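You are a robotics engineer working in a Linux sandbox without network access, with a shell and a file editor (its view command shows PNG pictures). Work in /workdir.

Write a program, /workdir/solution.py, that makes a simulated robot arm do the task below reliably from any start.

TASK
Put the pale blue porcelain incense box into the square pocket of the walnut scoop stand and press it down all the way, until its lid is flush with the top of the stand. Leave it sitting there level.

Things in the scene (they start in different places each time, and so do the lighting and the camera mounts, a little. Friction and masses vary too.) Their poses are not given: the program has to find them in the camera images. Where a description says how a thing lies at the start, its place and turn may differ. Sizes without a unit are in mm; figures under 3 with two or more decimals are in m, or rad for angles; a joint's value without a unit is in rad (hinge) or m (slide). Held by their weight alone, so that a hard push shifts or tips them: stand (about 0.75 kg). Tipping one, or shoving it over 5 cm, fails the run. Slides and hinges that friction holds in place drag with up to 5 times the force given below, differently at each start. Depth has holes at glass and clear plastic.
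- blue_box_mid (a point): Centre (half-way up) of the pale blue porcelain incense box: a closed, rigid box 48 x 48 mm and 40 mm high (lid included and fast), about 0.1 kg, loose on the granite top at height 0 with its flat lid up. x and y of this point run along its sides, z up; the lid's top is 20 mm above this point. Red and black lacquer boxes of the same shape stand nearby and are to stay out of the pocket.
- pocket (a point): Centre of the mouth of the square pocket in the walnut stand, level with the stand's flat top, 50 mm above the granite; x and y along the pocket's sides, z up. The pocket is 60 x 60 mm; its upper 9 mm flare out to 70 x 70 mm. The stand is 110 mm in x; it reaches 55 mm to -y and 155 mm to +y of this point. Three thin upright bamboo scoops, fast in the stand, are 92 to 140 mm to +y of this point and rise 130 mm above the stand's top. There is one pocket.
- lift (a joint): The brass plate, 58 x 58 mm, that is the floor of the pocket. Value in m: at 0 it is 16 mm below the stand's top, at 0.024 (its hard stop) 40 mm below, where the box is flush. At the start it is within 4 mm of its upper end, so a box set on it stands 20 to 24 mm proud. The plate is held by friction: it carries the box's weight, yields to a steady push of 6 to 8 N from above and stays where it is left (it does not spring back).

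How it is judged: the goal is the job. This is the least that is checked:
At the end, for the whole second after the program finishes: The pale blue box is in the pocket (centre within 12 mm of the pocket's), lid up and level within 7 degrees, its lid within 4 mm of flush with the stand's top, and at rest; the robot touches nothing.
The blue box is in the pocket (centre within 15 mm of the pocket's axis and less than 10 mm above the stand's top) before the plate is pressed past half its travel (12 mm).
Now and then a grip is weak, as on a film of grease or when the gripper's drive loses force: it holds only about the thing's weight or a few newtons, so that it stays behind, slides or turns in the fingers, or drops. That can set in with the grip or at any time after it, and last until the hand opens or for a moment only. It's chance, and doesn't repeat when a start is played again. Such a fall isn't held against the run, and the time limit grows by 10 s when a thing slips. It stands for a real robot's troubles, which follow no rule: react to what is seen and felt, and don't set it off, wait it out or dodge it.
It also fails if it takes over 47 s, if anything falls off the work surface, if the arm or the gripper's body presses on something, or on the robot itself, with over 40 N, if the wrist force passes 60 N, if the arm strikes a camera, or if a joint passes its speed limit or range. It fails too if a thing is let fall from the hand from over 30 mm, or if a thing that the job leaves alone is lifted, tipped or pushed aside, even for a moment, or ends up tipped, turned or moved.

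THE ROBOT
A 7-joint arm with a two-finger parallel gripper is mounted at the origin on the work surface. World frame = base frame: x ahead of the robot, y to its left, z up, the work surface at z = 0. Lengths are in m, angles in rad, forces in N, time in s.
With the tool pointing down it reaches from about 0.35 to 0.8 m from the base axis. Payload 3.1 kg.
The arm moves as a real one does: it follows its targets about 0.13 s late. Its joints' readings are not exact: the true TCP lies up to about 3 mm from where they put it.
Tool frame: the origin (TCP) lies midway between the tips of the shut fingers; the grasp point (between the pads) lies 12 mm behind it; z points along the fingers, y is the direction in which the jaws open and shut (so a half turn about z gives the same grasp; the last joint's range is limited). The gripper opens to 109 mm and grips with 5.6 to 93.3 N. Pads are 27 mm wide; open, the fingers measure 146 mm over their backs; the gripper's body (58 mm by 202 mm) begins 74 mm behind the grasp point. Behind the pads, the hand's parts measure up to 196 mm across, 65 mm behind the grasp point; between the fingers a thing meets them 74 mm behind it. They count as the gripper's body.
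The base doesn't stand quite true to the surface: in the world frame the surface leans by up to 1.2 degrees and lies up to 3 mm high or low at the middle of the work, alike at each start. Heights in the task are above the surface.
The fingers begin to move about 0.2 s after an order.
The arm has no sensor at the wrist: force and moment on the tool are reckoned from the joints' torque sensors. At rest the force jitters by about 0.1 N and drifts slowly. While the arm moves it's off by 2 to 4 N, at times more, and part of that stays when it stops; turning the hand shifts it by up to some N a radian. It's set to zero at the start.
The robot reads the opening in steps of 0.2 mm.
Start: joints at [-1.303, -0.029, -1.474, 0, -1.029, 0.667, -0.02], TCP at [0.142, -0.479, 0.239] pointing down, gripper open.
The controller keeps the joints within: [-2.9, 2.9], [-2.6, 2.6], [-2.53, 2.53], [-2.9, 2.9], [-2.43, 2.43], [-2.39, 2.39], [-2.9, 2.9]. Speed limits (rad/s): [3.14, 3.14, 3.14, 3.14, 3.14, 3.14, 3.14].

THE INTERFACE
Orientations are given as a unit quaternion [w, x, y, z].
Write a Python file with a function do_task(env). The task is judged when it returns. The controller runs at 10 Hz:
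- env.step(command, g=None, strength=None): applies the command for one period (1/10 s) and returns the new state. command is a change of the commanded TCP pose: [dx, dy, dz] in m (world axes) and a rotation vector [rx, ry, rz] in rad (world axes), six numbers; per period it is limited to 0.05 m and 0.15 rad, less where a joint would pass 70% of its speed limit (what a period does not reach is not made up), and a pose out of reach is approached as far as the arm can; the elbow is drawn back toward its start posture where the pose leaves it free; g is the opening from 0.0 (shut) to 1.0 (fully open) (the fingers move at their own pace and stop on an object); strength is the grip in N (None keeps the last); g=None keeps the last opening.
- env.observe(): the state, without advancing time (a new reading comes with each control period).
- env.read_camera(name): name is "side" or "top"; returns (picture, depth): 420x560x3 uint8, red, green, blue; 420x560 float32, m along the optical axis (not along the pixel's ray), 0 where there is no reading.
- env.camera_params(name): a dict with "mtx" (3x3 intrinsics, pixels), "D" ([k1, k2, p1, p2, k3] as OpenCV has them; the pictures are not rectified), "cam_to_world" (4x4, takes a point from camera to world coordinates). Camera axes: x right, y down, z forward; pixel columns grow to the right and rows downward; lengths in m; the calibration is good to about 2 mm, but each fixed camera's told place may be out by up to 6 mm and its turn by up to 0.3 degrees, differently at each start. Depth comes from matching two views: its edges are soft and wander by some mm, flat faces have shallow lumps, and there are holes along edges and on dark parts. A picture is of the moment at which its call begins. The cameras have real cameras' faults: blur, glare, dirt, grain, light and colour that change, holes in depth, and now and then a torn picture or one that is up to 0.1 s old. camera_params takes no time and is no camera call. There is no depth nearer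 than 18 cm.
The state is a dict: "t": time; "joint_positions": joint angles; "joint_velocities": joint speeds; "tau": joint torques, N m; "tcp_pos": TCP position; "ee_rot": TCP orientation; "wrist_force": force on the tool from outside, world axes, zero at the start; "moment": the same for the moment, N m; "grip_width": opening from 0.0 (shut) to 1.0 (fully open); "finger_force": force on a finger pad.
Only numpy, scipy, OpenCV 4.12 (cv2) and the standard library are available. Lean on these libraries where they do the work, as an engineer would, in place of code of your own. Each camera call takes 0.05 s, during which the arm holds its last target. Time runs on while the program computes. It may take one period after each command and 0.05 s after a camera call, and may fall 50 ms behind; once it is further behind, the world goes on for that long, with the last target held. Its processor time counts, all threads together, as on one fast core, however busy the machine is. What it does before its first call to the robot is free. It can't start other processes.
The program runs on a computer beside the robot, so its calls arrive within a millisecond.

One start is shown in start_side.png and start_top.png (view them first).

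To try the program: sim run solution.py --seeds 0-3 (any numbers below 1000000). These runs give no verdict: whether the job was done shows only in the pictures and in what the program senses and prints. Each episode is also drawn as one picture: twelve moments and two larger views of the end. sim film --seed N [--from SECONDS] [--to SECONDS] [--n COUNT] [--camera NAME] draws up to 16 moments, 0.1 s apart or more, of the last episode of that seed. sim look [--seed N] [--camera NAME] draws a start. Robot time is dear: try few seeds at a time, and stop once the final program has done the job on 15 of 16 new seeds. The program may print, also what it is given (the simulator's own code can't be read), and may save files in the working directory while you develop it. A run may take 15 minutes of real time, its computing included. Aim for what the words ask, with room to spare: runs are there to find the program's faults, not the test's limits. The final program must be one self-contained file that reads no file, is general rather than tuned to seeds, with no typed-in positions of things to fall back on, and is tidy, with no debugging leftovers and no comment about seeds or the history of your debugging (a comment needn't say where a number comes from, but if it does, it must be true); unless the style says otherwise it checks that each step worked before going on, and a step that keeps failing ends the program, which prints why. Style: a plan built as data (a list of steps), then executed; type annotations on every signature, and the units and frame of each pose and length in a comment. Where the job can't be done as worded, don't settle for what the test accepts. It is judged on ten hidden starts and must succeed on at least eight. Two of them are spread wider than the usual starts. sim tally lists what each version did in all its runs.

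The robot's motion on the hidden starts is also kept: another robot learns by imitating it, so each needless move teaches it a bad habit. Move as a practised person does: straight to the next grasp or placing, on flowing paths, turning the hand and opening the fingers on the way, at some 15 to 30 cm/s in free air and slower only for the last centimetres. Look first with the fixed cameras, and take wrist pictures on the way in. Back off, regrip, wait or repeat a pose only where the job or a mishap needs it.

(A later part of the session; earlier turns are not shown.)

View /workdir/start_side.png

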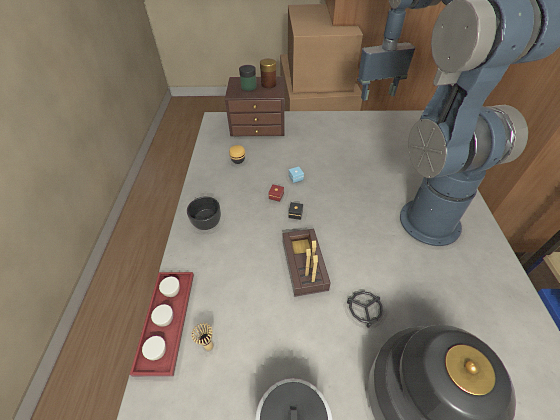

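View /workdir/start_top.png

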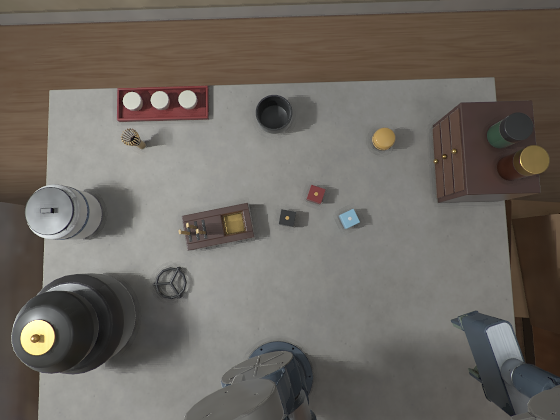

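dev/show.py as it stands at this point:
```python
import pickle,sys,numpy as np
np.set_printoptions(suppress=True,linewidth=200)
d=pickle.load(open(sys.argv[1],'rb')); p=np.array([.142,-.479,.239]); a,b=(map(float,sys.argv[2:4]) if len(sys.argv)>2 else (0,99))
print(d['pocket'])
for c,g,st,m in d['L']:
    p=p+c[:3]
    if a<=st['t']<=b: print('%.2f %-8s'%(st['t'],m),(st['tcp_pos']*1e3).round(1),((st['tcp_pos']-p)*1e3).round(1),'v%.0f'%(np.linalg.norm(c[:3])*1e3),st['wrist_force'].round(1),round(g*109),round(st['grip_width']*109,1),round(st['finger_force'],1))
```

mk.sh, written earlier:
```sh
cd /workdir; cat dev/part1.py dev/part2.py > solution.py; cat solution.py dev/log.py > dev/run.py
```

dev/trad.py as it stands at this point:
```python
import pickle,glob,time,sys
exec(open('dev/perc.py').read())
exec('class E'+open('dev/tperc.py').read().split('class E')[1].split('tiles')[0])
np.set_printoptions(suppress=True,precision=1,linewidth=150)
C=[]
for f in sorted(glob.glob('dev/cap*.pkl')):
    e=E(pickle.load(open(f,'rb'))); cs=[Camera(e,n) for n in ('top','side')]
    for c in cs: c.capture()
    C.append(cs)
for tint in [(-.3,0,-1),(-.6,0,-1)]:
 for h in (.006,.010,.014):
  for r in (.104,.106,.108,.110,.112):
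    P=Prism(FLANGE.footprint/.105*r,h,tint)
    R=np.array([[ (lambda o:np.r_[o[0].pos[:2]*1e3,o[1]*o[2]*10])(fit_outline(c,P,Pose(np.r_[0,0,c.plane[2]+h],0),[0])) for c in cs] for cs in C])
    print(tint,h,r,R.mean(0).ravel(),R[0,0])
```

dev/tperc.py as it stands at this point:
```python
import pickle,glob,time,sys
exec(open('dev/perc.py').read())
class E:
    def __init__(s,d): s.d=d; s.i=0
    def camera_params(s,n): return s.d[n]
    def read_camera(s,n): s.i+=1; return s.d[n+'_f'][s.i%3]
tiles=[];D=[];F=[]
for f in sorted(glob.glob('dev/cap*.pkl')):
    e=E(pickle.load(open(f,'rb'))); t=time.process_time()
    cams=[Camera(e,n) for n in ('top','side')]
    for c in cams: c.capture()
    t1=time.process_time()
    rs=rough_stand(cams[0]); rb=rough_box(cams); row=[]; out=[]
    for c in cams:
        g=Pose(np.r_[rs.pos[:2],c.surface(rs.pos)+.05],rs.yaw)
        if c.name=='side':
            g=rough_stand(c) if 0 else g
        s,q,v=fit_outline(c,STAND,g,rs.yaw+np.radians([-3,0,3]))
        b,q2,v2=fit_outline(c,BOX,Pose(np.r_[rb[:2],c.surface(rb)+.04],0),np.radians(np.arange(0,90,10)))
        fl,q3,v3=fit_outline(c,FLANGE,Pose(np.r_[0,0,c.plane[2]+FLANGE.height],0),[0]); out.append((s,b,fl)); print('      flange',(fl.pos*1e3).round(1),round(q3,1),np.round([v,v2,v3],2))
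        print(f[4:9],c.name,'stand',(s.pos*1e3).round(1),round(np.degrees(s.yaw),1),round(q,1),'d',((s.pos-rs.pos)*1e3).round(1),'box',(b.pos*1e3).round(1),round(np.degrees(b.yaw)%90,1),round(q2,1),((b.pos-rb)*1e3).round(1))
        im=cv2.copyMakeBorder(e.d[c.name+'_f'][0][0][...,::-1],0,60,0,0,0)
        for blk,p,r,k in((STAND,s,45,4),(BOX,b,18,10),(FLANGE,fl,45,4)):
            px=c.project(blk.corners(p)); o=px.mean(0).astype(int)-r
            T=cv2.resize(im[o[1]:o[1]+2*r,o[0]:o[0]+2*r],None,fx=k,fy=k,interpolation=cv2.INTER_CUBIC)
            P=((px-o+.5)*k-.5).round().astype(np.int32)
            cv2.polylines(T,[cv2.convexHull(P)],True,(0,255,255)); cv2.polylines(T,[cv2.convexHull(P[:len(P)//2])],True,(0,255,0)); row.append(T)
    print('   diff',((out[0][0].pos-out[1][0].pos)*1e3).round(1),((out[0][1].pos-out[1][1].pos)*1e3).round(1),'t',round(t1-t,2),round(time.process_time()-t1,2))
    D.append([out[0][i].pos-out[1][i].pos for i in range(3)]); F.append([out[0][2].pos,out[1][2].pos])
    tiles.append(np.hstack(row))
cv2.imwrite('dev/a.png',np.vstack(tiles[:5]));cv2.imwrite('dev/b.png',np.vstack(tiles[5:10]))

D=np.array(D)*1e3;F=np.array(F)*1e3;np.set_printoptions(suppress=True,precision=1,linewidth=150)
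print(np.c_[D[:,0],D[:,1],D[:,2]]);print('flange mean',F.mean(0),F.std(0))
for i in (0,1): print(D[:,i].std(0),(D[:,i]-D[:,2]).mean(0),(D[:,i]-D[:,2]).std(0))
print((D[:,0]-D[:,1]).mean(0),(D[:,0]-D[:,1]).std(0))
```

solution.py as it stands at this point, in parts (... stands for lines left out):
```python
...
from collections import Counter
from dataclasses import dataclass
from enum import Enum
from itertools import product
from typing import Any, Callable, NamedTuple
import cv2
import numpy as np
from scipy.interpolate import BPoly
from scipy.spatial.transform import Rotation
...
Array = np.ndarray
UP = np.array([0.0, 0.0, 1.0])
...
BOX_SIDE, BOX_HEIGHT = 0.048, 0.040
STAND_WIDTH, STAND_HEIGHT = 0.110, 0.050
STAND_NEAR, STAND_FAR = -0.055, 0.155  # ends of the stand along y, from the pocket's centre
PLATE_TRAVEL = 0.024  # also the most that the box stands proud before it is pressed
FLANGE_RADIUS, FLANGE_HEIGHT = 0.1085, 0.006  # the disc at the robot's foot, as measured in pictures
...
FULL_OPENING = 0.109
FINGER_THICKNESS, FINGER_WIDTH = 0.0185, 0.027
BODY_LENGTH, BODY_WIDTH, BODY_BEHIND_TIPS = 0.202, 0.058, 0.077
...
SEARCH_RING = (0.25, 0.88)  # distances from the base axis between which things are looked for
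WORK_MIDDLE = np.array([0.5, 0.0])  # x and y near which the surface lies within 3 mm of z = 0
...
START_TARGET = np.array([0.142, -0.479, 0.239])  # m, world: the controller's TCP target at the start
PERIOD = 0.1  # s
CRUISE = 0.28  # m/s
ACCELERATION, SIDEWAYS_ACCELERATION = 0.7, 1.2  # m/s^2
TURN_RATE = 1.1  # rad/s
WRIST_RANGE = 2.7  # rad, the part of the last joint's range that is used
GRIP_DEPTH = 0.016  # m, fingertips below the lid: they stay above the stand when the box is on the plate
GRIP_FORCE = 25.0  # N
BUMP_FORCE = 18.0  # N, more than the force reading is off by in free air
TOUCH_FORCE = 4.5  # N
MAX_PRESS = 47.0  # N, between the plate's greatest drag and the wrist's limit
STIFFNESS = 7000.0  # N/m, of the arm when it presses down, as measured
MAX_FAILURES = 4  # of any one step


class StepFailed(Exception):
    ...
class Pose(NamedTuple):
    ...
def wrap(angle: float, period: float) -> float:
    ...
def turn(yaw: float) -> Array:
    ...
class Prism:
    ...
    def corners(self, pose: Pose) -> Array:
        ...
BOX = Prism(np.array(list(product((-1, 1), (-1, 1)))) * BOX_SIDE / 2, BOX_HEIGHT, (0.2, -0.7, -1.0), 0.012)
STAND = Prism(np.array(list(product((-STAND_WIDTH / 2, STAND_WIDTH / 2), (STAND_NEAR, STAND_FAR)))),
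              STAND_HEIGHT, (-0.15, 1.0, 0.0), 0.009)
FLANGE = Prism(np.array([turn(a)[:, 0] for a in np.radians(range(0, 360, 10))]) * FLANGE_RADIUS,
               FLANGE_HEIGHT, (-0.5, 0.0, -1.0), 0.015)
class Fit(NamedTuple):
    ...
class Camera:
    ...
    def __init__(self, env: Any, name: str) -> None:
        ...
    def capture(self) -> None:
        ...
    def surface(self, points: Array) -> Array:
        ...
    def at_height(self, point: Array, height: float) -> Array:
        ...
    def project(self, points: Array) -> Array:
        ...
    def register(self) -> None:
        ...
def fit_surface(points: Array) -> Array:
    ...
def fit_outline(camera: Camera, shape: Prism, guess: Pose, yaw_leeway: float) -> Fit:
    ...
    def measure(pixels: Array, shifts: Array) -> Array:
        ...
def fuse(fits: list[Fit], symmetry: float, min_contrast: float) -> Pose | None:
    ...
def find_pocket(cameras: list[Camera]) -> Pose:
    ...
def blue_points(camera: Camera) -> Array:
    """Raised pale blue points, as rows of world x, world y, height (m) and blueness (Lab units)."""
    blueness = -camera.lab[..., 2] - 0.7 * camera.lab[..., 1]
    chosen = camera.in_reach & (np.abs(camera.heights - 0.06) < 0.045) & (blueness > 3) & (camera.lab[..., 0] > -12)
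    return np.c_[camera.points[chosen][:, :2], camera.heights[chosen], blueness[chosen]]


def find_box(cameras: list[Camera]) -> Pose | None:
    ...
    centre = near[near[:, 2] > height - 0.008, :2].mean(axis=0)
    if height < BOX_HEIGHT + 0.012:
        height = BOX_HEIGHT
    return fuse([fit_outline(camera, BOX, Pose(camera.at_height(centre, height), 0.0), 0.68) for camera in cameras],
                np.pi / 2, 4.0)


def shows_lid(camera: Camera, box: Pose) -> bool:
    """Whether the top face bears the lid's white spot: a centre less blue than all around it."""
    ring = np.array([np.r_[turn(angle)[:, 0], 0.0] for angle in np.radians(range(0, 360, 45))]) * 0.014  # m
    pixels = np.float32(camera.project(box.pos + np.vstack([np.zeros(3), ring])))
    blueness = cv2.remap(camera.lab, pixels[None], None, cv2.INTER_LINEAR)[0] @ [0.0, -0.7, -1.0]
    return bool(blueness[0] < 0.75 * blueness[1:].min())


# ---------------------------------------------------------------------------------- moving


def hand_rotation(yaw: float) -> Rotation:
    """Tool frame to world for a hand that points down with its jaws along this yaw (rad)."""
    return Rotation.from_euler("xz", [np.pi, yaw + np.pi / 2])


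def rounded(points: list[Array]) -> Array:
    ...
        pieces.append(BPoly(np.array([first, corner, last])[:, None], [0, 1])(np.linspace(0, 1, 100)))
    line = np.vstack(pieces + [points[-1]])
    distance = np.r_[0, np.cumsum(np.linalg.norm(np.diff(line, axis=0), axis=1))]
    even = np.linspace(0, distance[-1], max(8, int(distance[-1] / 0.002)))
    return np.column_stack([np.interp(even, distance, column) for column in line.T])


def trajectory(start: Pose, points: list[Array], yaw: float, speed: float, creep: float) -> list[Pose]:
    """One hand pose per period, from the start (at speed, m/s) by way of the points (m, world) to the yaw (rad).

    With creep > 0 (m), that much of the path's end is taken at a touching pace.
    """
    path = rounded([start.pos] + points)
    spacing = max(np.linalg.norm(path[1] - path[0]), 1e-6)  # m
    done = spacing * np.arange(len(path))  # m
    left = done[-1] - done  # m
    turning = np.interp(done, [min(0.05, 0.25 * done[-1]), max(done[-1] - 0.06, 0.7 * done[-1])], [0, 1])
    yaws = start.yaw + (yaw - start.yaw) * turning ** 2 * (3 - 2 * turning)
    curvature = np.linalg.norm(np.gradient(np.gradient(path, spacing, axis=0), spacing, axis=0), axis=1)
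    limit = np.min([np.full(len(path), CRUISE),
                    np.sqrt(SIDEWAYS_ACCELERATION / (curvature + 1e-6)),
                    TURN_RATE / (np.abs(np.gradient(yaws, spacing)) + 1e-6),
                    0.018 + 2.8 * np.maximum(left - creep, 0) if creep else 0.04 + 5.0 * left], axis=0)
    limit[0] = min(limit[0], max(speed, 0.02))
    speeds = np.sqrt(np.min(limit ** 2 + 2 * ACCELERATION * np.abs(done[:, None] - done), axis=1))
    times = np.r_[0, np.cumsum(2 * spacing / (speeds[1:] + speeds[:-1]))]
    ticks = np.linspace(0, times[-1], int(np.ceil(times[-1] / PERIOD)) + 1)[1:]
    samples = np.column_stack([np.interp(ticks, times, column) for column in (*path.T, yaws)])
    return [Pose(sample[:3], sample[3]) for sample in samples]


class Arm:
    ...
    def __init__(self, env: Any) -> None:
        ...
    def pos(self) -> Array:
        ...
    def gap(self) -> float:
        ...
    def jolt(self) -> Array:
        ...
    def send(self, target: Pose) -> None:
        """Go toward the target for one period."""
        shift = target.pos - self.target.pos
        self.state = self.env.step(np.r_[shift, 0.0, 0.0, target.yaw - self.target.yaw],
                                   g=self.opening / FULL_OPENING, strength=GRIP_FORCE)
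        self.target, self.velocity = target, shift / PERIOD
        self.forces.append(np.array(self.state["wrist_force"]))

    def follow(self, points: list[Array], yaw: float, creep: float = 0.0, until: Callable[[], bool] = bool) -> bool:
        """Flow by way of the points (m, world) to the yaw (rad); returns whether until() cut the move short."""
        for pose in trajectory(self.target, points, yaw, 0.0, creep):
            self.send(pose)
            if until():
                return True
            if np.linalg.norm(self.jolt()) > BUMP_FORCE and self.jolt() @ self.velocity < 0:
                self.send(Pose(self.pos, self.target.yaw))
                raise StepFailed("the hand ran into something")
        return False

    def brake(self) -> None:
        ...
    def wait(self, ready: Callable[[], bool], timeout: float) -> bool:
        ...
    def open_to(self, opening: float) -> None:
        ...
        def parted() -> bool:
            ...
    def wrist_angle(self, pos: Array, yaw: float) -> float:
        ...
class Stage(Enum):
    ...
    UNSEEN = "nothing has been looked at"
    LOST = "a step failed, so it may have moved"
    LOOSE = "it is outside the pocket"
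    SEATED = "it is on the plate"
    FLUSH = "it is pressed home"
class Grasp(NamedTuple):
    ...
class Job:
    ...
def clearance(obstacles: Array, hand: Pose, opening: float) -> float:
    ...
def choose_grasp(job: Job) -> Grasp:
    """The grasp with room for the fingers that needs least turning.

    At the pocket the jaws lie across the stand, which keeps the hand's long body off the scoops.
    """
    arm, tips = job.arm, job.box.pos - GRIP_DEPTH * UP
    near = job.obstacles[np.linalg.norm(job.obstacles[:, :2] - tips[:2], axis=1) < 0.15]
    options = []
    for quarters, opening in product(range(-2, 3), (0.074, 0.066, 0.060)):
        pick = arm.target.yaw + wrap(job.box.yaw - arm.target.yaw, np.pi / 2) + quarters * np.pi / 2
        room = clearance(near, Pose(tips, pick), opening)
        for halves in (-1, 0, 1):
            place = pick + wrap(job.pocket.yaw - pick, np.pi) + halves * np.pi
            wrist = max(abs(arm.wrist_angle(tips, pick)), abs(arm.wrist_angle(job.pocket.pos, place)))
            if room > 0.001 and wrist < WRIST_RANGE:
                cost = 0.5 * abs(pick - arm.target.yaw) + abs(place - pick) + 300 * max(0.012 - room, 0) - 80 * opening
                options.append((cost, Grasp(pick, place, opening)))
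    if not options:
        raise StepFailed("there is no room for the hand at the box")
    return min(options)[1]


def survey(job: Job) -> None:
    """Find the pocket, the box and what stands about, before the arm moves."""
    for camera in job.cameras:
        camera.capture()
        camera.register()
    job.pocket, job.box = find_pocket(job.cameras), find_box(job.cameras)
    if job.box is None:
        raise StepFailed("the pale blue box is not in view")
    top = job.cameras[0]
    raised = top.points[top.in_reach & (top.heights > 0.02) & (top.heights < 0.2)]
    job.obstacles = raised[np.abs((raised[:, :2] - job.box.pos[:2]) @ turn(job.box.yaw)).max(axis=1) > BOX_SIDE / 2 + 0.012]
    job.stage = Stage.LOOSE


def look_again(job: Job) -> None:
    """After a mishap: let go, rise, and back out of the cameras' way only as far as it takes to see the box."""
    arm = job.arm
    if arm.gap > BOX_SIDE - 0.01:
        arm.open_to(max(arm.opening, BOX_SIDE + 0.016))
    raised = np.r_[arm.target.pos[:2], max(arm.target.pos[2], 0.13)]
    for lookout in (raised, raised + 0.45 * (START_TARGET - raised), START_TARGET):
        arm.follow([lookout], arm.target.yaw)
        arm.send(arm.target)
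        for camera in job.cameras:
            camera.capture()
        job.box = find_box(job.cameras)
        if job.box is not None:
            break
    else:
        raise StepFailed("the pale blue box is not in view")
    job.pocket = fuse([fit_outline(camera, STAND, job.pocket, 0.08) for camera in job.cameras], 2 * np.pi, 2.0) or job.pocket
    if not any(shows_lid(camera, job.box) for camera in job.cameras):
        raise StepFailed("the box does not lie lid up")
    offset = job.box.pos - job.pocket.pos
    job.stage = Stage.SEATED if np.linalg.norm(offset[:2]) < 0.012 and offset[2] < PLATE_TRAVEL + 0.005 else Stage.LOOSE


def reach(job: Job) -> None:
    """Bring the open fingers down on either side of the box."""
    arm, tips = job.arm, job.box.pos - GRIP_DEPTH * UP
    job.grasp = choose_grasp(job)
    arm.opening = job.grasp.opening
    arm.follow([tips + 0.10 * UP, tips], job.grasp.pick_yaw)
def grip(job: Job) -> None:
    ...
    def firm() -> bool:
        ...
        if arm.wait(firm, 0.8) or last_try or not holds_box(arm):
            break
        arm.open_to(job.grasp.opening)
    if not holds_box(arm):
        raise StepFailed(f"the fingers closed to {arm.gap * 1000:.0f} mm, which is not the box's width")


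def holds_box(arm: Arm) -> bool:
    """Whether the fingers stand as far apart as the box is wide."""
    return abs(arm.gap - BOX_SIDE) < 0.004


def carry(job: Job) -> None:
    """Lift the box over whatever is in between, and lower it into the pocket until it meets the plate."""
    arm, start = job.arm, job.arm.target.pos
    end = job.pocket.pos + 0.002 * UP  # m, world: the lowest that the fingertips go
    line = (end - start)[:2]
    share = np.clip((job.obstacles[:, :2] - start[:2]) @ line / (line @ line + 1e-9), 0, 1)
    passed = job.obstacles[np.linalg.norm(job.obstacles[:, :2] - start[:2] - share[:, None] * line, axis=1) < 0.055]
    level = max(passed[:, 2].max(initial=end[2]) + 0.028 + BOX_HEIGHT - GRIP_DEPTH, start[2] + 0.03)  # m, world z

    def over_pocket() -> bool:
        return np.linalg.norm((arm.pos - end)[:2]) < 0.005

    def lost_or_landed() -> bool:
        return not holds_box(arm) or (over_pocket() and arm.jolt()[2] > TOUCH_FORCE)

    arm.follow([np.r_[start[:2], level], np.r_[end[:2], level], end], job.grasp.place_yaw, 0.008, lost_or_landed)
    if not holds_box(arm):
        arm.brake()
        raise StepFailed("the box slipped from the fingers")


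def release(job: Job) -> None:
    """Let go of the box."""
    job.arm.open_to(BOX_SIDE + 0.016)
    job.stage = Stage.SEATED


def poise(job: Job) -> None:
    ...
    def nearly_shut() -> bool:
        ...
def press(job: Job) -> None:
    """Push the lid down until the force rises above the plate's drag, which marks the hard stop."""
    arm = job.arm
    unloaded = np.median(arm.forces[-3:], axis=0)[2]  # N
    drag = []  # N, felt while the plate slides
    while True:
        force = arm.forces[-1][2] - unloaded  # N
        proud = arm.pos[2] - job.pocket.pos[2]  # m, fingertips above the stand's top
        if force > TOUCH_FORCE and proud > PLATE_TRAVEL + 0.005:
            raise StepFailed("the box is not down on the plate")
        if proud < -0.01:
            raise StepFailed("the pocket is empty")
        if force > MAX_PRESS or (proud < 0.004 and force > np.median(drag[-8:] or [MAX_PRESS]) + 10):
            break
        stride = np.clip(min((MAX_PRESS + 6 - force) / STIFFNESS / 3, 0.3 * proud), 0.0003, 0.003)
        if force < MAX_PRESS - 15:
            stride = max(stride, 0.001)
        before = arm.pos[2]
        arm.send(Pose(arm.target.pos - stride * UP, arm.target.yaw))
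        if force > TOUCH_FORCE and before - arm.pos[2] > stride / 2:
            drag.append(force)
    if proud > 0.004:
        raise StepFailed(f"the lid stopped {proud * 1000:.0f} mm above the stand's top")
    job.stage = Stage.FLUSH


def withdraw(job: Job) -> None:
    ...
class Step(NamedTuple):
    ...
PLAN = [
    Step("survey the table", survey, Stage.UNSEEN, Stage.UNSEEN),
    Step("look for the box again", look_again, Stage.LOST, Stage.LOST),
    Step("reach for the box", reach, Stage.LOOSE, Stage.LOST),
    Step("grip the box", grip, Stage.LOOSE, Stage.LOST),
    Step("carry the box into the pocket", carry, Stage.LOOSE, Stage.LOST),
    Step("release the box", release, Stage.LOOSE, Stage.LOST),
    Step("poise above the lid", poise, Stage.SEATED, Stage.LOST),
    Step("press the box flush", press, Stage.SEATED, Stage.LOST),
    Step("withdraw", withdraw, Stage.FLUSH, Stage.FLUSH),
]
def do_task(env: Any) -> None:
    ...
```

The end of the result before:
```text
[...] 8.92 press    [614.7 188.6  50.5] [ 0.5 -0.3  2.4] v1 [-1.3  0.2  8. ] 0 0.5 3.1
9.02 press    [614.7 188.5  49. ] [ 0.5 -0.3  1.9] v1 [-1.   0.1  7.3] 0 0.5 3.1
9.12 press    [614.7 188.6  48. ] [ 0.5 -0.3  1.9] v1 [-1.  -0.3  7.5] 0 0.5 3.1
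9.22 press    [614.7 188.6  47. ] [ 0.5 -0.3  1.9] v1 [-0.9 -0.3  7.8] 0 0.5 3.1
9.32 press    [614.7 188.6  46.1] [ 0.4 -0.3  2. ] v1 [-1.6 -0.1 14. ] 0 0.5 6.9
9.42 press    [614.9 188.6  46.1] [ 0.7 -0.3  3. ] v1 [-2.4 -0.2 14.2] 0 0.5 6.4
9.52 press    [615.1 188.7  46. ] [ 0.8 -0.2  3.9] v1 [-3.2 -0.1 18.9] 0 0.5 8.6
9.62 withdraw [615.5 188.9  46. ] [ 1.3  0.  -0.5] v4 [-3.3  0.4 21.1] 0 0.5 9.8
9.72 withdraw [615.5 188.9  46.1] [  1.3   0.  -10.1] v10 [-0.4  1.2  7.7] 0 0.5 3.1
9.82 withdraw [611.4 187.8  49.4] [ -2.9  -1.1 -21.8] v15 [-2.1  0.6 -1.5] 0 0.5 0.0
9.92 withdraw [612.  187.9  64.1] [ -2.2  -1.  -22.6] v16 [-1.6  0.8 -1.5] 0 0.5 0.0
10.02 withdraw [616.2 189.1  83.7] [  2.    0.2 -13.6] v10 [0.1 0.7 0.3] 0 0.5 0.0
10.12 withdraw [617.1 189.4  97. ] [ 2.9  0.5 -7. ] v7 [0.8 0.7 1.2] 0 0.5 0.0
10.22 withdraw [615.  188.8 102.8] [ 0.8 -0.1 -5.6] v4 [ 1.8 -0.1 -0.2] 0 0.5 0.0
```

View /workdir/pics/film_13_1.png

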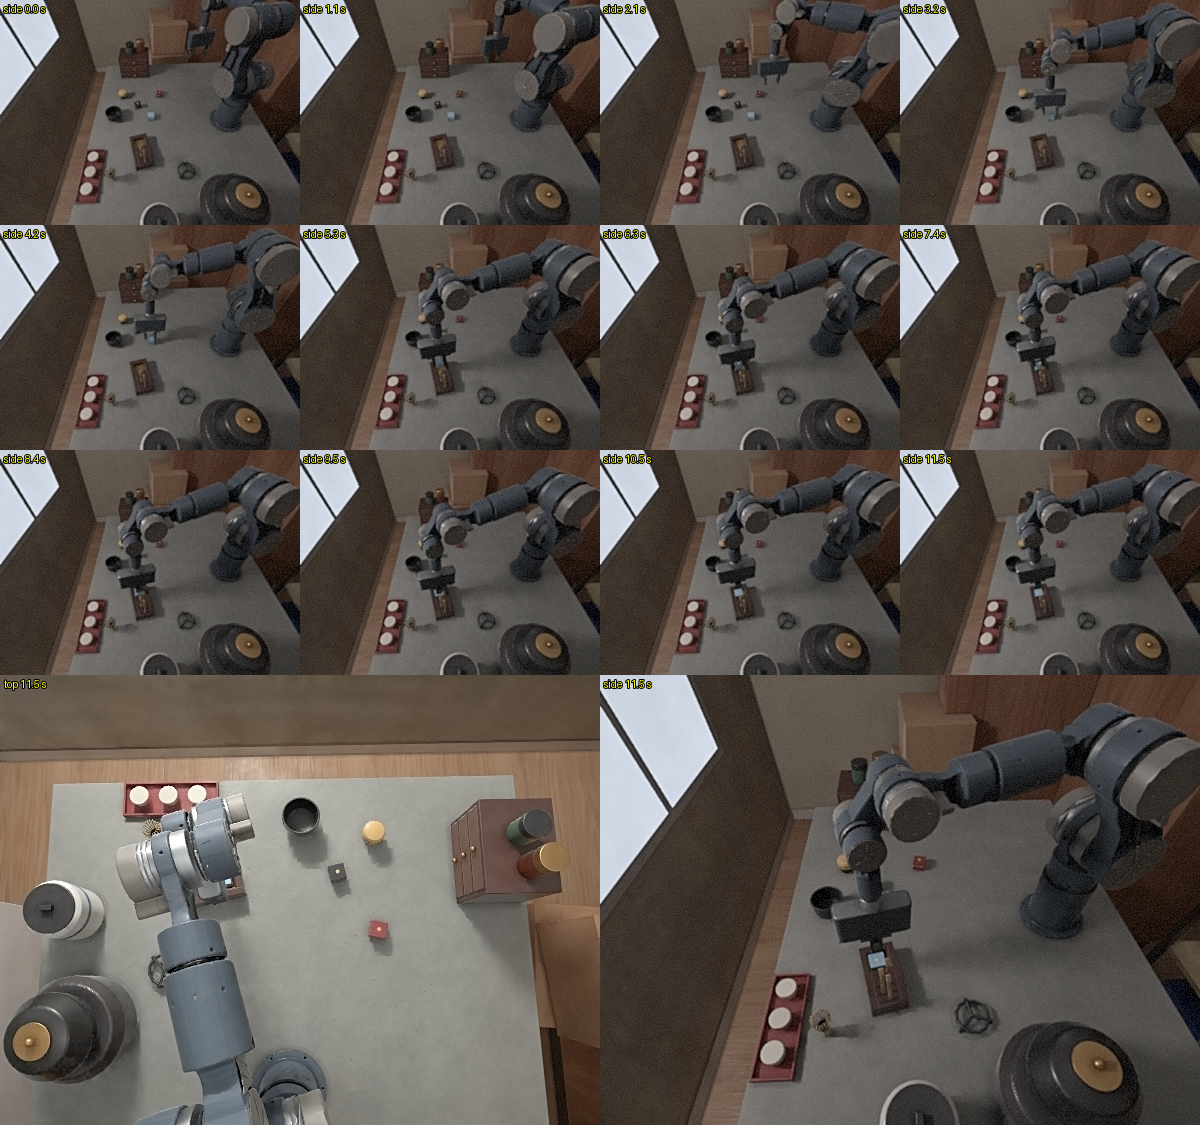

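```bash
cd /workdir; sim run dev/run.py --seeds 11-13 | grep -v drawn;  sim run dev/run.py --seeds 16-20 | grep -v drawn
```

```text
seed 11: ran (11.6 s, 0.2 s of it while the program computed)
  peaks (forces smoothed over 0.04 s; joint_speed as a share of its limit): {'wrist_N': 26.32, 'joint_speed': 0.35}
  printed:
    The box is in the pocket and pressed down to the stop.
    /workdir/dev/log_485_245.pkl grasp [ -4. -13.] 0.074
    seat z 6.7 fxy 1.8 | press end -2.4 drag 10.9 fmax 24.1
seed 12: ran (11.61 s, 0.21 s of it while the program computed)
  peaks (forces smoothed over 0.04 s; joint_speed as a share of its limit): {'wrist_N': 23.66, 'joint_speed': 0.44}
  printed:
    The box is in the pocket and pressed down to the stop.
    /workdir/dev/log_604_241.pkl grasp [-27.  -9.] 0.074
    seat z 6.7 fxy 2.5 | press end -2.7 drag 10.8 fmax 22.8
seed 13: ran (11.22 s, 0.22 s of it while the program computed)
  peaks (forces smoothed over 0.04 s; joint_speed as a share of its limit): {'wrist_N': 24.07, 'joint_speed': 0.44}
  printed:
    The box is in the pocket and pressed down to the stop.
    /workdir/dev/log_476_201.pkl grasp [-34.  -7.] 0.074
    seat z 6.1 fxy 2.1 | press end -2.4 drag 11.3 fmax 21.7
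3 run
seed 16: ran (10.97 s, 0.17 s of it while the program computed)
  peaks (forces smoothed over 0.04 s; joint_speed as a share of its limit): {'wrist_N': 27.94, 'joint_speed': 0.3}
  printed:
    The box is in the pocket and pressed down to the stop.
    /workdir/dev/log_511_37.pkl grasp [-8. -4.] 0.074
    seat z 5.3 fxy 3.4 | press end -2.4 drag 9.7 fmax 24.3
seed 17: ran (13.9 s, 0.2 s of it while the program computed)
  peaks (forces smoothed over 0.04 s; joint_speed as a share of its limit): {'wrist_N': 27.49, 'joint_speed': 0.35}
  printed:
    'carry the box into the pocket' failed at 3.3 s: the box slipped from the fingers
    The box is in the pocket and pressed down to the stop.
    /workdir/dev/log_591_128.pkl grasp [31. -3.] 0.074
    seat z 7.9 fxy 1.6 | press end -2.2 drag 10.5 fmax 25.2
seed 18: ran (11.71 s, 0.21 s of it while the program computed)
  peaks (forces smoothed over 0.04 s; joint_speed as a share of its limit): {'wrist_N': 23.92, 'joint_speed': 0.41}
  printed:
    The box is in the pocket and pressed down to the stop.
    /workdir/dev/log_569_212.pkl grasp [ 43. -12.] 0.074
    seat z 3.8 fxy 0.4 | press end -3.1 drag 11.1 fmax 22.6
seed 19: ran (11.1 s, 0.2 s of it while the program computed)
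  peaks (forces smoothed over 0.04 s; joint_speed as a share of its limit): {'wrist_N': 25.84, 'joint_speed': 0.45}
  printed:
    The box is in the pocket and pressed down to the stop.
    /workdir/dev/log_526_89.pkl grasp [ 16. -12.] 0.074
    seat z 4.8 fxy 0.9 | press end -2.5 drag 7.7 fmax 20.4
seed 20: ran (14.37 s, 0.17 s of it while the program computed)
  peaks (forces smoothed over 0.04 s; joint_speed as a share of its limit): {'wrist_N': 24.91, 'joint_speed': 0.42}
  printed:
    'carry the box into the pocket' failed at 4.2 s: the box slipped from the fingers
    The box is in the pocket and pressed down to the stop.
    /workdir/dev/log_414_126.pkl grasp [49.  1.] 0.074
    seat z 7.0 fxy 1.6 | press end -1.9 drag 10.8 fmax 22.5
5 run
```

```bash
cd /workdir; python dev/show.py dev/log_591_128.pkl 2.5 8;  python dev/show.py dev/log_414_126.pkl 3.3 8.5; sim film --seed 20 --from 3.6 --to 8 --n 12 --camera side; sim tally
```

```text
(array([0.59157921, 0.12875299, 0.0486408 ]), np.float64(6.225106459725664))
2.50 grip     [ 366.3 -312.    27.6] [-0.3 -0.6  0.1] v0 [-0.5  1.8  0.7] 0 74.0 0.0
2.60 grip     [ 367.2 -312.9   28. ] [ 0.7 -1.5  0.5] v0 [0.6 1.2 1.4] 0 61.7 0.0
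2.70 grip     [ 366.8 -312.6   27.8] [ 0.3 -1.2  0.3] v0 [-0.   1.8  0.3] 0 47.7 25.0
2.80 carry    [ 366.9 -312.7   27.8] [ 0.4 -1.3 -5.1] v5 [0.2 1.5 1.7] 0 47.7 25.0
2.90 carry    [ 365.2 -311.    29.6] [ -1.4   0.4 -15.7] v12 [ 0.4  1.8 -1.2] 0 47.9 5.1
3.00 carry    [ 364.2 -310.2   40.3] [ -2.4   1.2 -23.5] v19 [-0.7  1.6 -2.3] 0 45.6 0.5
3.10 carry    [ 366.5 -312.1   59.1] [ -2.3  -4.9 -20.3] v16 [-0.3  0.8 -0.2] 0 9.4 0.0
3.20 carry    [ 370.1 -311.1   77.3] [ 0.3 -6.  -9.9] v8 [0.1 1.3 2.6] 0 1.1 0.0
3.30 carry    [ 371.5 -308.    87. ] [ 1.1 -4.1 -4.1] v4 [ 1.2 -0.2  2. ] 0 0.5 0.0
3.40 look_again [ 370.4 -304.8   90. ] [-0.  -0.8 -5.8] v5 [ 0.9 -0.6  1.8] 0 0.5 0.0
3.50 look_again [ 369.  -303.3   93.3] [ -1.4   0.7 -13.2] v11 [ 1.1 -0.8  1. ] 0 0.5 0.0
3.60 look_again [ 368.8 -303.1  102.2] [ -1.6   0.9 -15.8] v12 [ 0.6 -0.6  0.6] 0 0.5 0.0
3.70 look_again [ 370.6 -304.8  114.8] [  0.2  -0.8 -10.5] v7 [ 0.2 -0.6  1.1] 0 0.5 0.0
3.80 look_again [ 371.5 -305.5  124.3] [ 1.1 -1.6 -5.7] v5 [ 1.3 -0.1  1.4] 0 0.5 0.0
3.90 look_again [ 370.8 -304.9  128.7] [ 0.4 -0.9 -1.3] v0 [ 1.4 -0.1  1.1] 0 0.5 0.0
4.30 reach    [ 369.9 -304.1  129.2] [1.4 3.7 1.8] v5 [ 1.8 -0.3  0.7] 74 0.5 0.0
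4.40 reach    [ 369.2 -306.8  128.2] [ 1.5  2.6 12.1] v11 [ 0.9 -0.1  2.9] 74 0.5 0.0
4.50 reach    [ 370.  -311.1  119.9] [ 2.7 -0.9 22. ] v18 [ 0.7 -0.7  3.5] 74 12.8 0.0
4.60 reach    [ 368.2 -311.1  101.6] [ 0.9 -0.8 27.7] v24 [-0.3 -0.4  2.9] 74 32.1 0.0
4.70 reach    [ 366.9 -310.5   78. ] [-0.3 -0.1 24. ] v20 [-1.  -1.3  0.5] 74 52.0 0.0
4.80 reach    [ 365.1 -308.9   56. ] [-2.1  1.5 15.4] v13 [ 0.2 -0.5 -0.9] 74 69.7 0.0
4.90 reach    [ 365.2 -309.    41.5] [-2.   1.3  9. ] v8 [ 0.5  0.5 -0.4] 74 73.6 0.0
5.00 reach    [ 366.6 -310.3   33.4] [-0.6  0.1  6.1] v5 [-0.1  0.3  0.4] 74 74.0 0.0
5.10 grip     [ 367.4 -310.9   28.7] [ 0.1 -0.6  1.3] v0 [-0.2  1.2  0.6] 0 74.0 0.0
5.20 grip     [ 367.1 -310.7   27.3] [-0.2 -0.3 -0.1] v0 [-1.   1.3  0.5] 0 74.0 0.0
5.30 grip     [ 368.1 -311.5   27.7] [ 0.8 -1.2  0.4] v0 [-0.9  0.5  0.2] 0 61.7 0.0
5.40 grip     [ 367.7 -311.3   27.5] [ 0.4 -1.   0.1] v0 [-1.3  1.  -0.5] 0 47.7 24.9
5.50 carry    [ 367.8 -311.4   27.5] [ 0.5 -1.  -5.3] v5 [-1.   0.8 -0.1] 0 47.7 24.9
5.60 carry    [ 365.7 -309.6   29.4] [ -1.6   0.8 -15.8] v12 [-1.4  0.6 -2.7] 0 47.7 24.9
5.70 carry    [ 364.9 -308.8   40.1] [ -2.4   1.5 -23.6] v19 [-0.5  0.8 -2. ] 0 47.7 24.9
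5.80 carry    [ 367.2 -310.9   58.9] [ -2.2  -4.8 -20.4] v16 [-0.2  1.2 -0.9] 0 47.7 24.9
5.90 carry    [ 370.6 -309.9   77.2] [ -6.4 -18.7 -14.1] v21 [-0.6 -1.1  0.3] 0 47.7 24.9
6.00 carry    [ 376.4 -296.5   89.4] [-12.4 -28.3  -9.3] v27 [-0.1 -0.8  0.8] 0 47.7 24.9
6.10 carry    [ 387.1 -275.5   98. ] [-14.2 -31.8  -4.3] v28 [-2.   1.1 -0.3] 0 47.7 24.9
6.20 carry    [ 400.8 -252.   103.7] [-13.1 -33.   -0. ] v28 [ 0.1 -0.   0.7] 0 47.7 24.9
6.30 carry    [ 412.9 -226.5  105.5] [-13.7 -32.3   1.5] v28 [-0.2  1.   0.6] 0 47.7 24.9
6.40 carry    [ 425.4 -201.4  105.8] [-13.9 -32.    1.8] v28 [ 1.1 -1.1 -1.4] 0 47.7 24.9
6.50 carry    [ 436.4 -175.8  105.6] [-15.6 -31.1   1.7] v28 [-0.3 -0.4 -0.8] 0 47.7 24.9
6.60 carry    [ 449.1 -151.1  105.7] [-15.5 -31.2   1.7] v28 [ 0.3  0.8 -1.2] 0 47.7 24.9
6.70 carry    [ 461.7 -126.3  105.7] [-15.5 -31.2   1.7] v28 [ 0.1 -0.4 -1.7] 0 47.7 24.9
6.80 carry    [ 474.2 -101.5  105.6] [-15.7 -31.1   1.6] v28 [-1.   0.1 -0.6] 0 47.7 24.9
6.90 carry    [486.7 -76.8 105.5] [-15.8 -31.2   1.5] v28 [ 1.4 -0.2 -1.2] 0 47.7 24.9
7.00 carry    [499.3 -52.  105.4] [-15.9 -31.1   1.4] v28 [ 0.6 -0.9 -2.5] 0 47.7 24.9
7.10 carry    [511.8 -27.3 105.3] [-16.  -31.2   1.3] v28 [ 1.  -0.   0.6] 0 47.7 24.9
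7.20 carry    [524.3  -2.5 105.1] [-16.2 -31.2   1.1] v28 [-0.4  0.1 -1.5] 0 47.7 24.9
7.30 carry    [536.8  22.2 104.9] [-16.3 -31.2   1.6] v28 [ 1.2  1.1 -0.3] 0 47.7 24.9
7.40 carry    [549.5  47.  104.3] [-16.1 -30.8   2.8] v27 [ 0.9 -0.2 -0.8] 0 47.7 24.9
7.50 carry    [561.9  71.3 102.5] [-13.6 -26.    4.1] v22 [ 1.9  1.3 -0.1] 0 47.7 24.9
7.60 carry    [572.1  92.3  99.2] [-10.8 -19.5   4.9] v17 [1.4 0.7 0.4] 0 47.7 24.9
7.70 carry    [579.7 108.2  94.8] [ -8.4 -13.8   5.8] v13 [ 0.7 -0.3  0.4] 0 47.7 24.9
7.80 carry    [585.6 119.5  89.6] [-5.5 -8.3  7.5] v9 [-0.3  1.1  0.8] 0 47.7 24.9
7.90 carry    [589.2 125.8  83. ] [-2.3 -2.9  8. ] v7 [0.9 1.8 1.5] 0 47.7 24.9
8.00 carry    [589.4 127.5  75.7] [-2.2 -1.3  6.2] v6 [-0.4  0.7  0.3] 0 47.7 24.9
(array([0.41408176, 0.12660575, 0.04853665]), np.float64(0.012740050879232669))
3.38 grip     [ 621.4 -228.7   26.9] [-0.3 -0.3  0.1] v0 [-1.7 -0.4  1.9] 0 74.0 0.0
3.48 grip     [ 622.5 -229.2   27.6] [ 0.8 -0.7  0.8] v0 [-0.8 -0.6  2.6] 0 61.7 0.0
3.58 grip     [ 622.2 -229.3   27.3] [ 0.5 -0.8  0.6] v0 [-1.4 -0.6  0.9] 0 47.7 25.0
3.67 carry    [ 622.3 -229.3   27.3] [ 0.6 -0.8 -5. ] v5 [-1.3 -1.1  3.8] 0 47.7 25.0
3.77 carry    [ 620.6 -228.5   28.3] [ -1.1  -0.  -16.3] v12 [ 0.2 -1.   0.2] 0 47.9 4.2
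3.88 carry    [ 618.6 -227.7   38.2] [ -3.1   0.8 -25. ] v19 [-3.7 -0.7 -0.4] 0 47.7 3.3
3.98 carry    [ 621.6 -228.9   57.9] [  2.3  -4.7 -20.8] v16 [-1.2  0.1  0.6] 0 11.5 0.0
4.08 carry    [ 622.3 -228.3   77.3] [ 4.3 -6.1 -9.1] v8 [-1.8 -1.4  0.4] 0 1.4 0.0
4.17 carry    [ 620.9 -224.9   87.7] [ 3.5 -3.7 -2.6] v4 [-0.8 -0.2  1.7] 0 0.5 0.0
4.28 look_again [ 618.6 -222.6   90.7] [ 1.2 -1.4 -4.5] v5 [ 0.  -0.9  0.7] 0 0.5 0.0
4.38 look_again [ 615.7 -221.1   92.3] [ -1.7   0.  -13.7] v11 [-0.6 -0.   0.5] 0 0.5 0.0
4.47 look_again [ 614.4 -220.7  100. ] [ -3.    0.4 -17.8] v12 [-2.3 -0.  -0.3] 0 0.5 0.0
4.58 look_again [ 617.5 -221.9  114.2] [  0.1  -0.8 -11. ] v8 [-1.1 -0.5  0.9] 0 0.5 0.0
4.67 look_again [ 619.3 -222.6  125.1] [ 1.9 -1.4 -4.9] v5 [-0.9 -1.2  1.5] 0 0.5 0.0
4.78 look_again [ 618.1 -221.9  129.1] [ 0.7 -0.8 -0.9] v0 [-1.5 -0.5  0.8] 0 0.5 0.0
5.17 reach    [ 616.7 -221.4  129.1] [-4.1  2.9  1.6] v5 [-1.8 -0.5  0.3] 74 0.5 0.0
5.28 reach    [ 620.9 -223.1  128.8] [-1.6  2.7 12.1] v11 [-1.5 -0.6  1.7] 74 0.5 0.0
5.38 reach    [ 623.8 -225.6  120.4] [ 0.6  0.8 21.6] v18 [-1.7 -0.5  3. ] 74 12.8 0.0
5.47 reach    [ 624.2 -226.7  102.7] [ 0.8 -0.2 28.1] v24 [-2.8  0.2  3.1] 74 32.1 0.0
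5.58 reach    [ 623.3 -226.7   79. ] [-0.1 -0.1 24.8] v20 [-0.8  0.3  2. ] 74 52.0 0.0
5.67 reach    [ 620.5 -225.7   55.5] [-2.9  0.8 15. ] v14 [-1.3  0.1 -0.2] 74 69.7 0.0
5.78 reach    [ 620.4 -225.8   40.3] [-3.   0.7  8.2] v8 [-2.8 -0.  -1.2] 74 73.6 0.0
5.88 reach    [ 622.5 -226.7   32.8] [-0.8 -0.2  6. ] v5 [-2.6 -1.3 -0.6] 74 74.0 0.0
5.97 grip     [ 623.8 -227.2   28.6] [ 0.4 -0.6  1.7] v0 [-1.8 -0.7 -0.4] 0 74.0 0.0
6.08 grip     [ 623.2 -226.9   26.9] [-0.2 -0.4  0. ] v0 [-2.3 -0.4 -0.7] 0 74.0 0.0
6.17 grip     [ 624.2 -227.4   27.6] [ 0.8 -0.8  0.7] v0 [-1.3 -1.  -0.2] 0 61.7 0.0
6.28 grip     [ 624.  -227.4   27.4] [ 0.6 -0.8  0.5] v0 [-1.9 -0.6 -0.8] 0 47.7 25.0
6.38 carry    [ 624.  -227.3   27.3] [ 0.7 -0.7 -5. ] v5 [-1.7 -0.9  0.9] 0 47.7 25.0
6.47 carry    [ 622.  -226.5   28.2] [ -1.4   0.1 -16.5] v12 [-1.  -1.  -2.9] 0 47.7 25.0
6.58 carry    [ 619.6 -225.6   37.8] [ -3.7   1.  -25.4] v19 [-2.9 -1.2 -3.7] 0 47.7 25.0
6.67 carry    [ 623.1 -227.    57.8] [  2.2  -4.6 -20.9] v16 [-0.2  0.2 -1.5] 0 47.7 25.0
6.78 carry    [ 623.9 -226.3   77.3] [ 11.7 -18.5 -13.1] v21 [ 0. -2.  1.] 0 47.7 25.0
6.88 carry    [ 616.  -214.1   90.1] [ 16.9 -28.5  -7.7] v27 [-1.4 -1.7 -1. ] 0 47.7 25.0
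6.97 carry    [ 604.  -193.6   98.8] [ 19.  -31.8  -2.6] v28 [-2.  -0.4 -0.7] 0 47.7 25.0
7.08 carry    [ 590.9 -169.9  104.5] [ 20.  -31.9   1.7] v28 [-1.8 -1.3 -0.8] 0 47.7 25.0
7.17 carry    [ 576.9 -145.7  107. ] [ 20.2 -31.6   4. ] v28 [-1.1 -0.3  0. ] 0 47.7 25.0
7.28 carry    [ 562.6 -121.5  107.5] [ 20.1 -31.4   4.5] v28 [-1.6 -0.9 -0.8] 0 47.7 25.0
7.38 carry    [548.5 -97.4 107.6] [ 20.1 -31.2   4.6] v28 [-0.6 -0.5 -1. ] 0 47.7 25.0
7.47 carry    [534.5 -73.4 107.8] [ 20.4 -31.1   4.8] v28 [-1.6  1.5  0.6] 0 47.7 25.0
7.58 carry    [520.6 -49.4 107.9] [ 20.6 -31.    4.9] v28 [ 0.7 -0.3 -2.6] 0 47.7 25.0
7.67 carry    [506.7 -25.3 108.1] [ 20.8 -30.8   5.1] v28 [-0.3  0.9 -1. ] 0 47.7 25.0
7.78 carry    [492.7  -1.3 108.2] [ 21.  -30.7   5.2] v28 [ 0.8  1.  -0.1] 0 47.7 25.0
7.88 carry    [478.8  22.8 108.2] [ 21.3 -30.5   5.9] v28 [ 1.5  0.6 -0.2] 0 47.7 25.0
7.97 carry    [464.9  47.  107.9] [ 21.4 -29.9   7.3] v27 [ 1.   0.2 -0.9] 0 47.7 25.0
8.07 carry    [451.3  70.7 106.6] [ 18.9 -25.    8.9] v22 [ 0.4  2.7 -0.5] 0 47.7 25.0
8.18 carry    [439.5  90.9 104. ] [ 15.4 -18.8  10.3] v17 [ 1.2  2.4 -0.7] 0 47.7 25.0
8.28 carry    [430.6 106.4 100.3] [ 12.4 -13.3  11.8] v13 [-1.1  1.2  0. ] 0 47.7 25.0
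8.38 carry    [423.9 117.4  95.4] [ 9.2 -8.1 13.5] v9 [0.1 0.1 0. ] 0 47.7 25.0
8.47 carry    [418.7 123.8  87.8] [ 4.6 -2.8 13. ] v7 [ 0.1  1.1 -0.2] 0 47.7 25.0
picture: /workdir/pics/part_0_20.png
version 1, dev/probe.py: 4 runs, on seeds 0-3; peak wrist force 0 N, highest fall 0 mm, largest shift of a thing to be left alone 0 mm
version 2, dev/probe.py: 6 runs, on seeds 11-13,18-20; peak wrist force 0 N, highest fall 0 mm, largest shift of a thing to be left alone 0 mm
version 3, dev/run.py: 1 runs, on seeds 0; peak wrist force 39 N, highest fall 0 mm, largest shift of a thing to be left alone 0 mm
version 4, dev/run.py: 10 runs, on seeds 1-2,11-13,16-20; peak wrist force 28 N, highest fall 0 mm, largest shift of a thing to be left alone 0 mm
The program as it stands hasn't run.
```

```bash
cd /workdir; python - <<'E'
s=open('dev/part2.py').read()
a=s.index('def look_again'); b=s.index('def reach')
s=s[:a]+'''def look_again(job: Job) -> None:
    """After a mishap: free the hand, rise, and back out of the cameras' way only as far as it takes to see the box."""
    arm = job.arm
    if holds_box(arm) and job.box is not None:
        transfer(job, job.box.pos - GRIP_DEPTH * UP, job.grasp.pick_yaw)
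    if arm.gap > BOX_HEIGHT / 2:
        arm.open_to(max(arm.opening, arm.gap + 0.008))
    arm.opening = max(arm.opening, OPENINGS[0])
    raised = np.r_[arm.target.pos[:2], max(arm.target.pos[2], 0.13)]  # m, world
    for lookout in (raised, raised + 0.45 * (START_TARGET - raised), START_TARGET):
        arm.follow([lookout], arm.target.yaw)
        for camera in job.cameras:
            camera.capture()
        job.box = find_box(job.cameras)
        if job.box is not None and any(shows_lid(camera, job.box) for camera in job.cameras):
            break
    else:
        raise StepFailed("the pale blue box is not in view" if job.box is None else "the box does not lie lid up")
    job.pocket = fuse([fit_outline(camera, STAND, job.pocket, 0.08) for camera in job.cameras], 2 * np.pi, 2.0) or job.pocket
    offset = job.box.pos - job.pocket.pos  # m, world
    job.stage = Stage.SEATED if np.linalg.norm(offset[:2]) < 0.012 and offset[2] < PLATE_TRAVEL + 0.004 else Stage.LOOSE


'''+s[b:]
a=s.index('def holds_box'); b=s.index('def release')
s=s[:a]+'''def carry(job: Job) -> None:
    """Take the box over and lower it into the pocket, the fingertips stopping short of the stand's top."""
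    transfer(job, job.pocket.pos + 0.002 * UP, job.grasp.place_yaw)
    if not holds_box(job.arm):
        raise StepFailed("the box slipped from the fingers")


'''+s[b:]
a=s.index('def survey')
s=s[:a]+'''def holds_box(arm: Arm) -> bool:
    """Whether the fingers are closing, yet stand as far apart as the box is wide."""
    return arm.opening == 0 and abs(arm.gap - BOX_SIDE) < 0.004


def transfer(job: Job, end: Array, yaw: float) -> None:
    """Lift the box over whatever is in between and lower the TCP toward end (m, world) at the yaw (rad).

    The move stops when the box lands or slips away.
    """
    arm, start = job.arm, job.arm.target.pos
    line, offsets = (end - start)[:2], job.obstacles[:, :2] - start[:2]  # m, world x and y
    share = np.clip(offsets @ line / (line @ line + 1e-9), 0, 1)
    passed = job.obstacles[np.linalg.norm(offsets - share[:, None] * line, axis=1) < 0.055]
    level = max(passed[:, 2].max(initial=end[2]) + 0.025 + BOX_HEIGHT - GRIP_DEPTH, start[2] + 0.03)  # m, world z

    def lost_or_landed() -> bool:
        lowering = np.linalg.norm((arm.pos - end)[:2]) < 0.005 and arm.velocity[2] < 0
        return not holds_box(arm) or (lowering and arm.jolt()[2] > TOUCH_FORCE)

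    arm.follow([np.r_[start[:2], level], np.r_[end[:2], level], end], yaw, 0.008, lost_or_landed)
    if not holds_box(arm):
        arm.brake()


'''+s[a:]
s=s.replace("product(range(-2, 3), (0.074, 0.066, 0.060))","product(range(-2, 3), OPENINGS)")
s=s.replace("points: list[Array], yaw: float, speed: float, creep: float)","points: list[Array], yaw: float, creep: float)").replace("from the start (at speed, m/s) by way","from the start by way").replace("limit[0] = min(limit[0], max(speed, 0.02))","limit[0] = min(limit[0], 0.02)").replace("points, yaw, 0.0, creep)","points, yaw, creep)")
s=s.replace('''until: Callable[[], bool] = bool) -> bool:
        """Flow by way of the points (m, world) to the yaw (rad); returns whether until() cut the move short."""''','''until: Callable[[], bool] | None = None) -> None:
        """Flow by way of the points (m, world) to the yaw (rad), unless until() comes true; creep (m) as in trajectory."""''').replace('''            if until():
                return True
''','''            if until is not None and until():
                return
''').replace('''ran into something")
        return False
''','''ran into something")
''')
s=s.replace("if force > TOUCH_FORCE and proud > PLATE_TRAVEL + 0.005:","if force > 2 * TOUCH_FORCE and proud > PLATE_TRAVEL + 0.005:")
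open('dev/part2.py','w').write(s)
s=open('dev/part1.py').read()
s=s.replace("GRIP_FORCE = 25.0  # N\n","OPENINGS = (0.074, 0.066, 0.060)  # m, on the way down to the box: the narrower ones are for tight places\nGRIP_FORCE = 25.0  # N\n")
a=s.index('def shows_lid')
s=s[:a]+'''def shows_lid(camera: Camera, box: Pose) -> bool:
    """Whether the top face bears the lid's white spot: a place near its centre less blue than all around it."""
    spots = box.pos + np.array(list(product((-0.005, 0.0, 0.005), (-0.005, 0.0, 0.005), (0.0,))))  # m, world
    ring = 0.012 * np.array([np.r_[turn(angle)[:, 0], 0.0] for angle in np.radians(range(0, 360, 30))])  # m, world
    pixels = camera.project((spots[:, None] + np.vstack([np.zeros(3), ring])).reshape(-1, 3)).reshape(len(spots), -1, 2)
    blueness = cv2.remap(camera.lab, np.float32(pixels), None, cv2.INTER_LINEAR) @ BLUE
    around = blueness[:, 1:].min(axis=1)
    return bool(np.any((around > 3) & (blueness[:, 0] < 0.8 * around)))


'''
s=s.replace("blueness = -camera.lab[..., 2] - 0.7 * camera.lab[..., 1]","blueness = camera.lab @ BLUE")
s=s.replace("\n# Moving.","BLUE = np.float32([0.0, -0.7, -1.0])  # weights of L, a and b that measure the box's hue\n\n# Moving.")
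open('dev/part1.py','w').write(s)
E
sh dev/mk.sh
cat > dev/tlid.py <<'E'
import pickle,glob
exec(open('solution.py').read())
exec('class E'+open('dev/tperc.py').read().split('class E')[1].split('tiles')[0])
for f in sorted(glob.glob('dev/cap*.pkl')):
    e=E(pickle.load(open(f,'rb'))); cs=[Camera(e,n) for n in ('top','side')]
    for c in cs: c.capture(); c.register()
    b=find_box(cs); print([shows_lid(c,b) for c in cs],end=' ')
E
python dev/tlid.py
cat > dev/inj.sh <<'E'
# usage: inj.sh distance_from_pocket seeds
cd /workdir; cat solution.py > dev/inj.py; cat >> dev/inj.py <<F

_send=Arm.send; _carry=carry; INJ={'n':0,'job':None}
def send(self,target):
    job=INJ['job']
    if job and INJ['n']<2 and self.opening==0 and (INJ['n'] or np.linalg.norm((self.pos-job.pocket.pos)[:2])<$1):
        INJ['n']+=1; self.opening=0.056; _send(self,target); self.opening=0.0
    else: _send(self,target)
Arm.send=send
def carry(job):
    INJ['job']=job; _carry(job)
PLAN[4]=PLAN[4]._replace(action=carry)
_fb=find_box
def find_box(c):
    b=_fb(c); print('box',b, b and [shows_lid(k,b) for k in c]); return b
F
cat dev/log.py >> dev/inj.py; sim run dev/inj.py --seeds $2
E
sh dev/inj.sh 0.26 18; sh dev/inj.sh 0.13 12; sh dev/inj.sh 0.075 1; sh dev/inj.sh 0.04 2
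```

```text
[True, True] [True, True] [True, True] [True, True] [True, True] [True, True] [True, True] [True, True] [True, True] [True, True] seed 18: ran (15.07 s, 0.17 s of it while the program computed)
  peaks (forces smoothed over 0.04 s; joint_speed as a share of its limit): {'wrist_N': 23.26, 'joint_speed': 0.41}
  printed:
    box Pose(pos=array([ 0.3495045 , -0.32099386,  0.04158893]), yaw=np.float64(0.7434666666666667)) [True, True]
    'carry the box into the pocket' failed at 4.9 s: the box slipped from the fingers
    box Pose(pos=array([0.49522652, 0.04761336, 0.03974718]), yaw=np.float64(0.013599999999999998)) [False, True]
    The box is in the pocket and pressed down to the stop.
    /workdir/dev/log_570_214.pkl grasp [  1. -12.] 0.074
    seat z 4.1 fxy 1.5 | press end -3.1 drag 9.9 fmax 20.8
seed 18 drawn, picture: /workdir/pics/film_22_18.png
1 run
seed 12: ran (15.25 s, 0.15 s of it while the program computed)
  peaks (forces smoothed over 0.04 s; joint_speed as a share of its limit): {'wrist_N': 27.52, 'joint_speed': 0.44}
  printed:
    box Pose(pos=array([ 0.40961262, -0.15472382,  0.04110244]), yaw=np.float64(-0.4669333333333334)) [True, True]
    'carry the box into the pocket' failed at 5.3 s: the box slipped from the fingers
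    box Pose(pos=array([0.59681451, 0.20389355, 0.08657912]), yaw=np.float64(-0.029466666666666683)) [False, True]
    The box is in the pocket and pressed down to the stop.
    /workdir/dev/log_604_245.pkl grasp [-2. -9.] 0.074
    seat z 5.3 fxy 4.3 | press end -2.8 drag 10.6 fmax 24.9
seed 12 drawn, picture: /workdir/pics/film_23_12.png
1 run
seed 1: ran (14.47 s, 0.17 s of it while the program computed)
  peaks (forces smoothed over 0.04 s; joint_speed as a share of its limit): {'wrist_N': 22.04, 'joint_speed': 0.26}
  printed:
    box Pose(pos=array([ 0.53599037, -0.04199309,  0.0401845 ]), yaw=np.float64(0.013599999999999994)) [True, True]
    'carry the box into the pocket' failed at 5.4 s: the box slipped from the fingers
    box Pose(pos=array([0.61106014, 0.19202552, 0.06840654]), yaw=np.float64(0.16999999999999996)) [False, True]
    The box is in the pocket and pressed down to the stop.
    /workdir/dev/log_613_188.pkl grasp [ 1. 13.] 0.074
    seat z 34.3 fxy 1.9 | press end -2.4 drag 1.4 fmax 20.1
seed 1 drawn, picture: /workdir/pics/film_24_1.png
1 run
seed 2: ran (14.97 s, 0.17 s of it while the program computed)
  peaks (forces smoothed over 0.04 s; joint_speed as a share of its limit): {'wrist_N': 25.25, 'joint_speed': 0.23}
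  printed:
    box Pose(pos=array([ 0.67949865, -0.12122636,  0.04144321]), yaw=np.float64(0.04986666666666663)) [True, True]
    'carry the box into the pocket' failed at 6.1 s: the box slipped from the fingers
    box Pose(pos=array([0.50456853, 0.17793518, 0.06971789]), yaw=np.float64(-0.2130666666666667)) [False, True]
    The box is in the pocket and pressed down to the stop.
    /workdir/dev/log_503_173.pkl grasp [  3. -12.] 0.074
    seat z 28.4 fxy 0.3 | press end -2.6 drag 0.2 fmax 22.5
seed 2 drawn, picture: /workdir/pics/film_25_2.png
1 run
```

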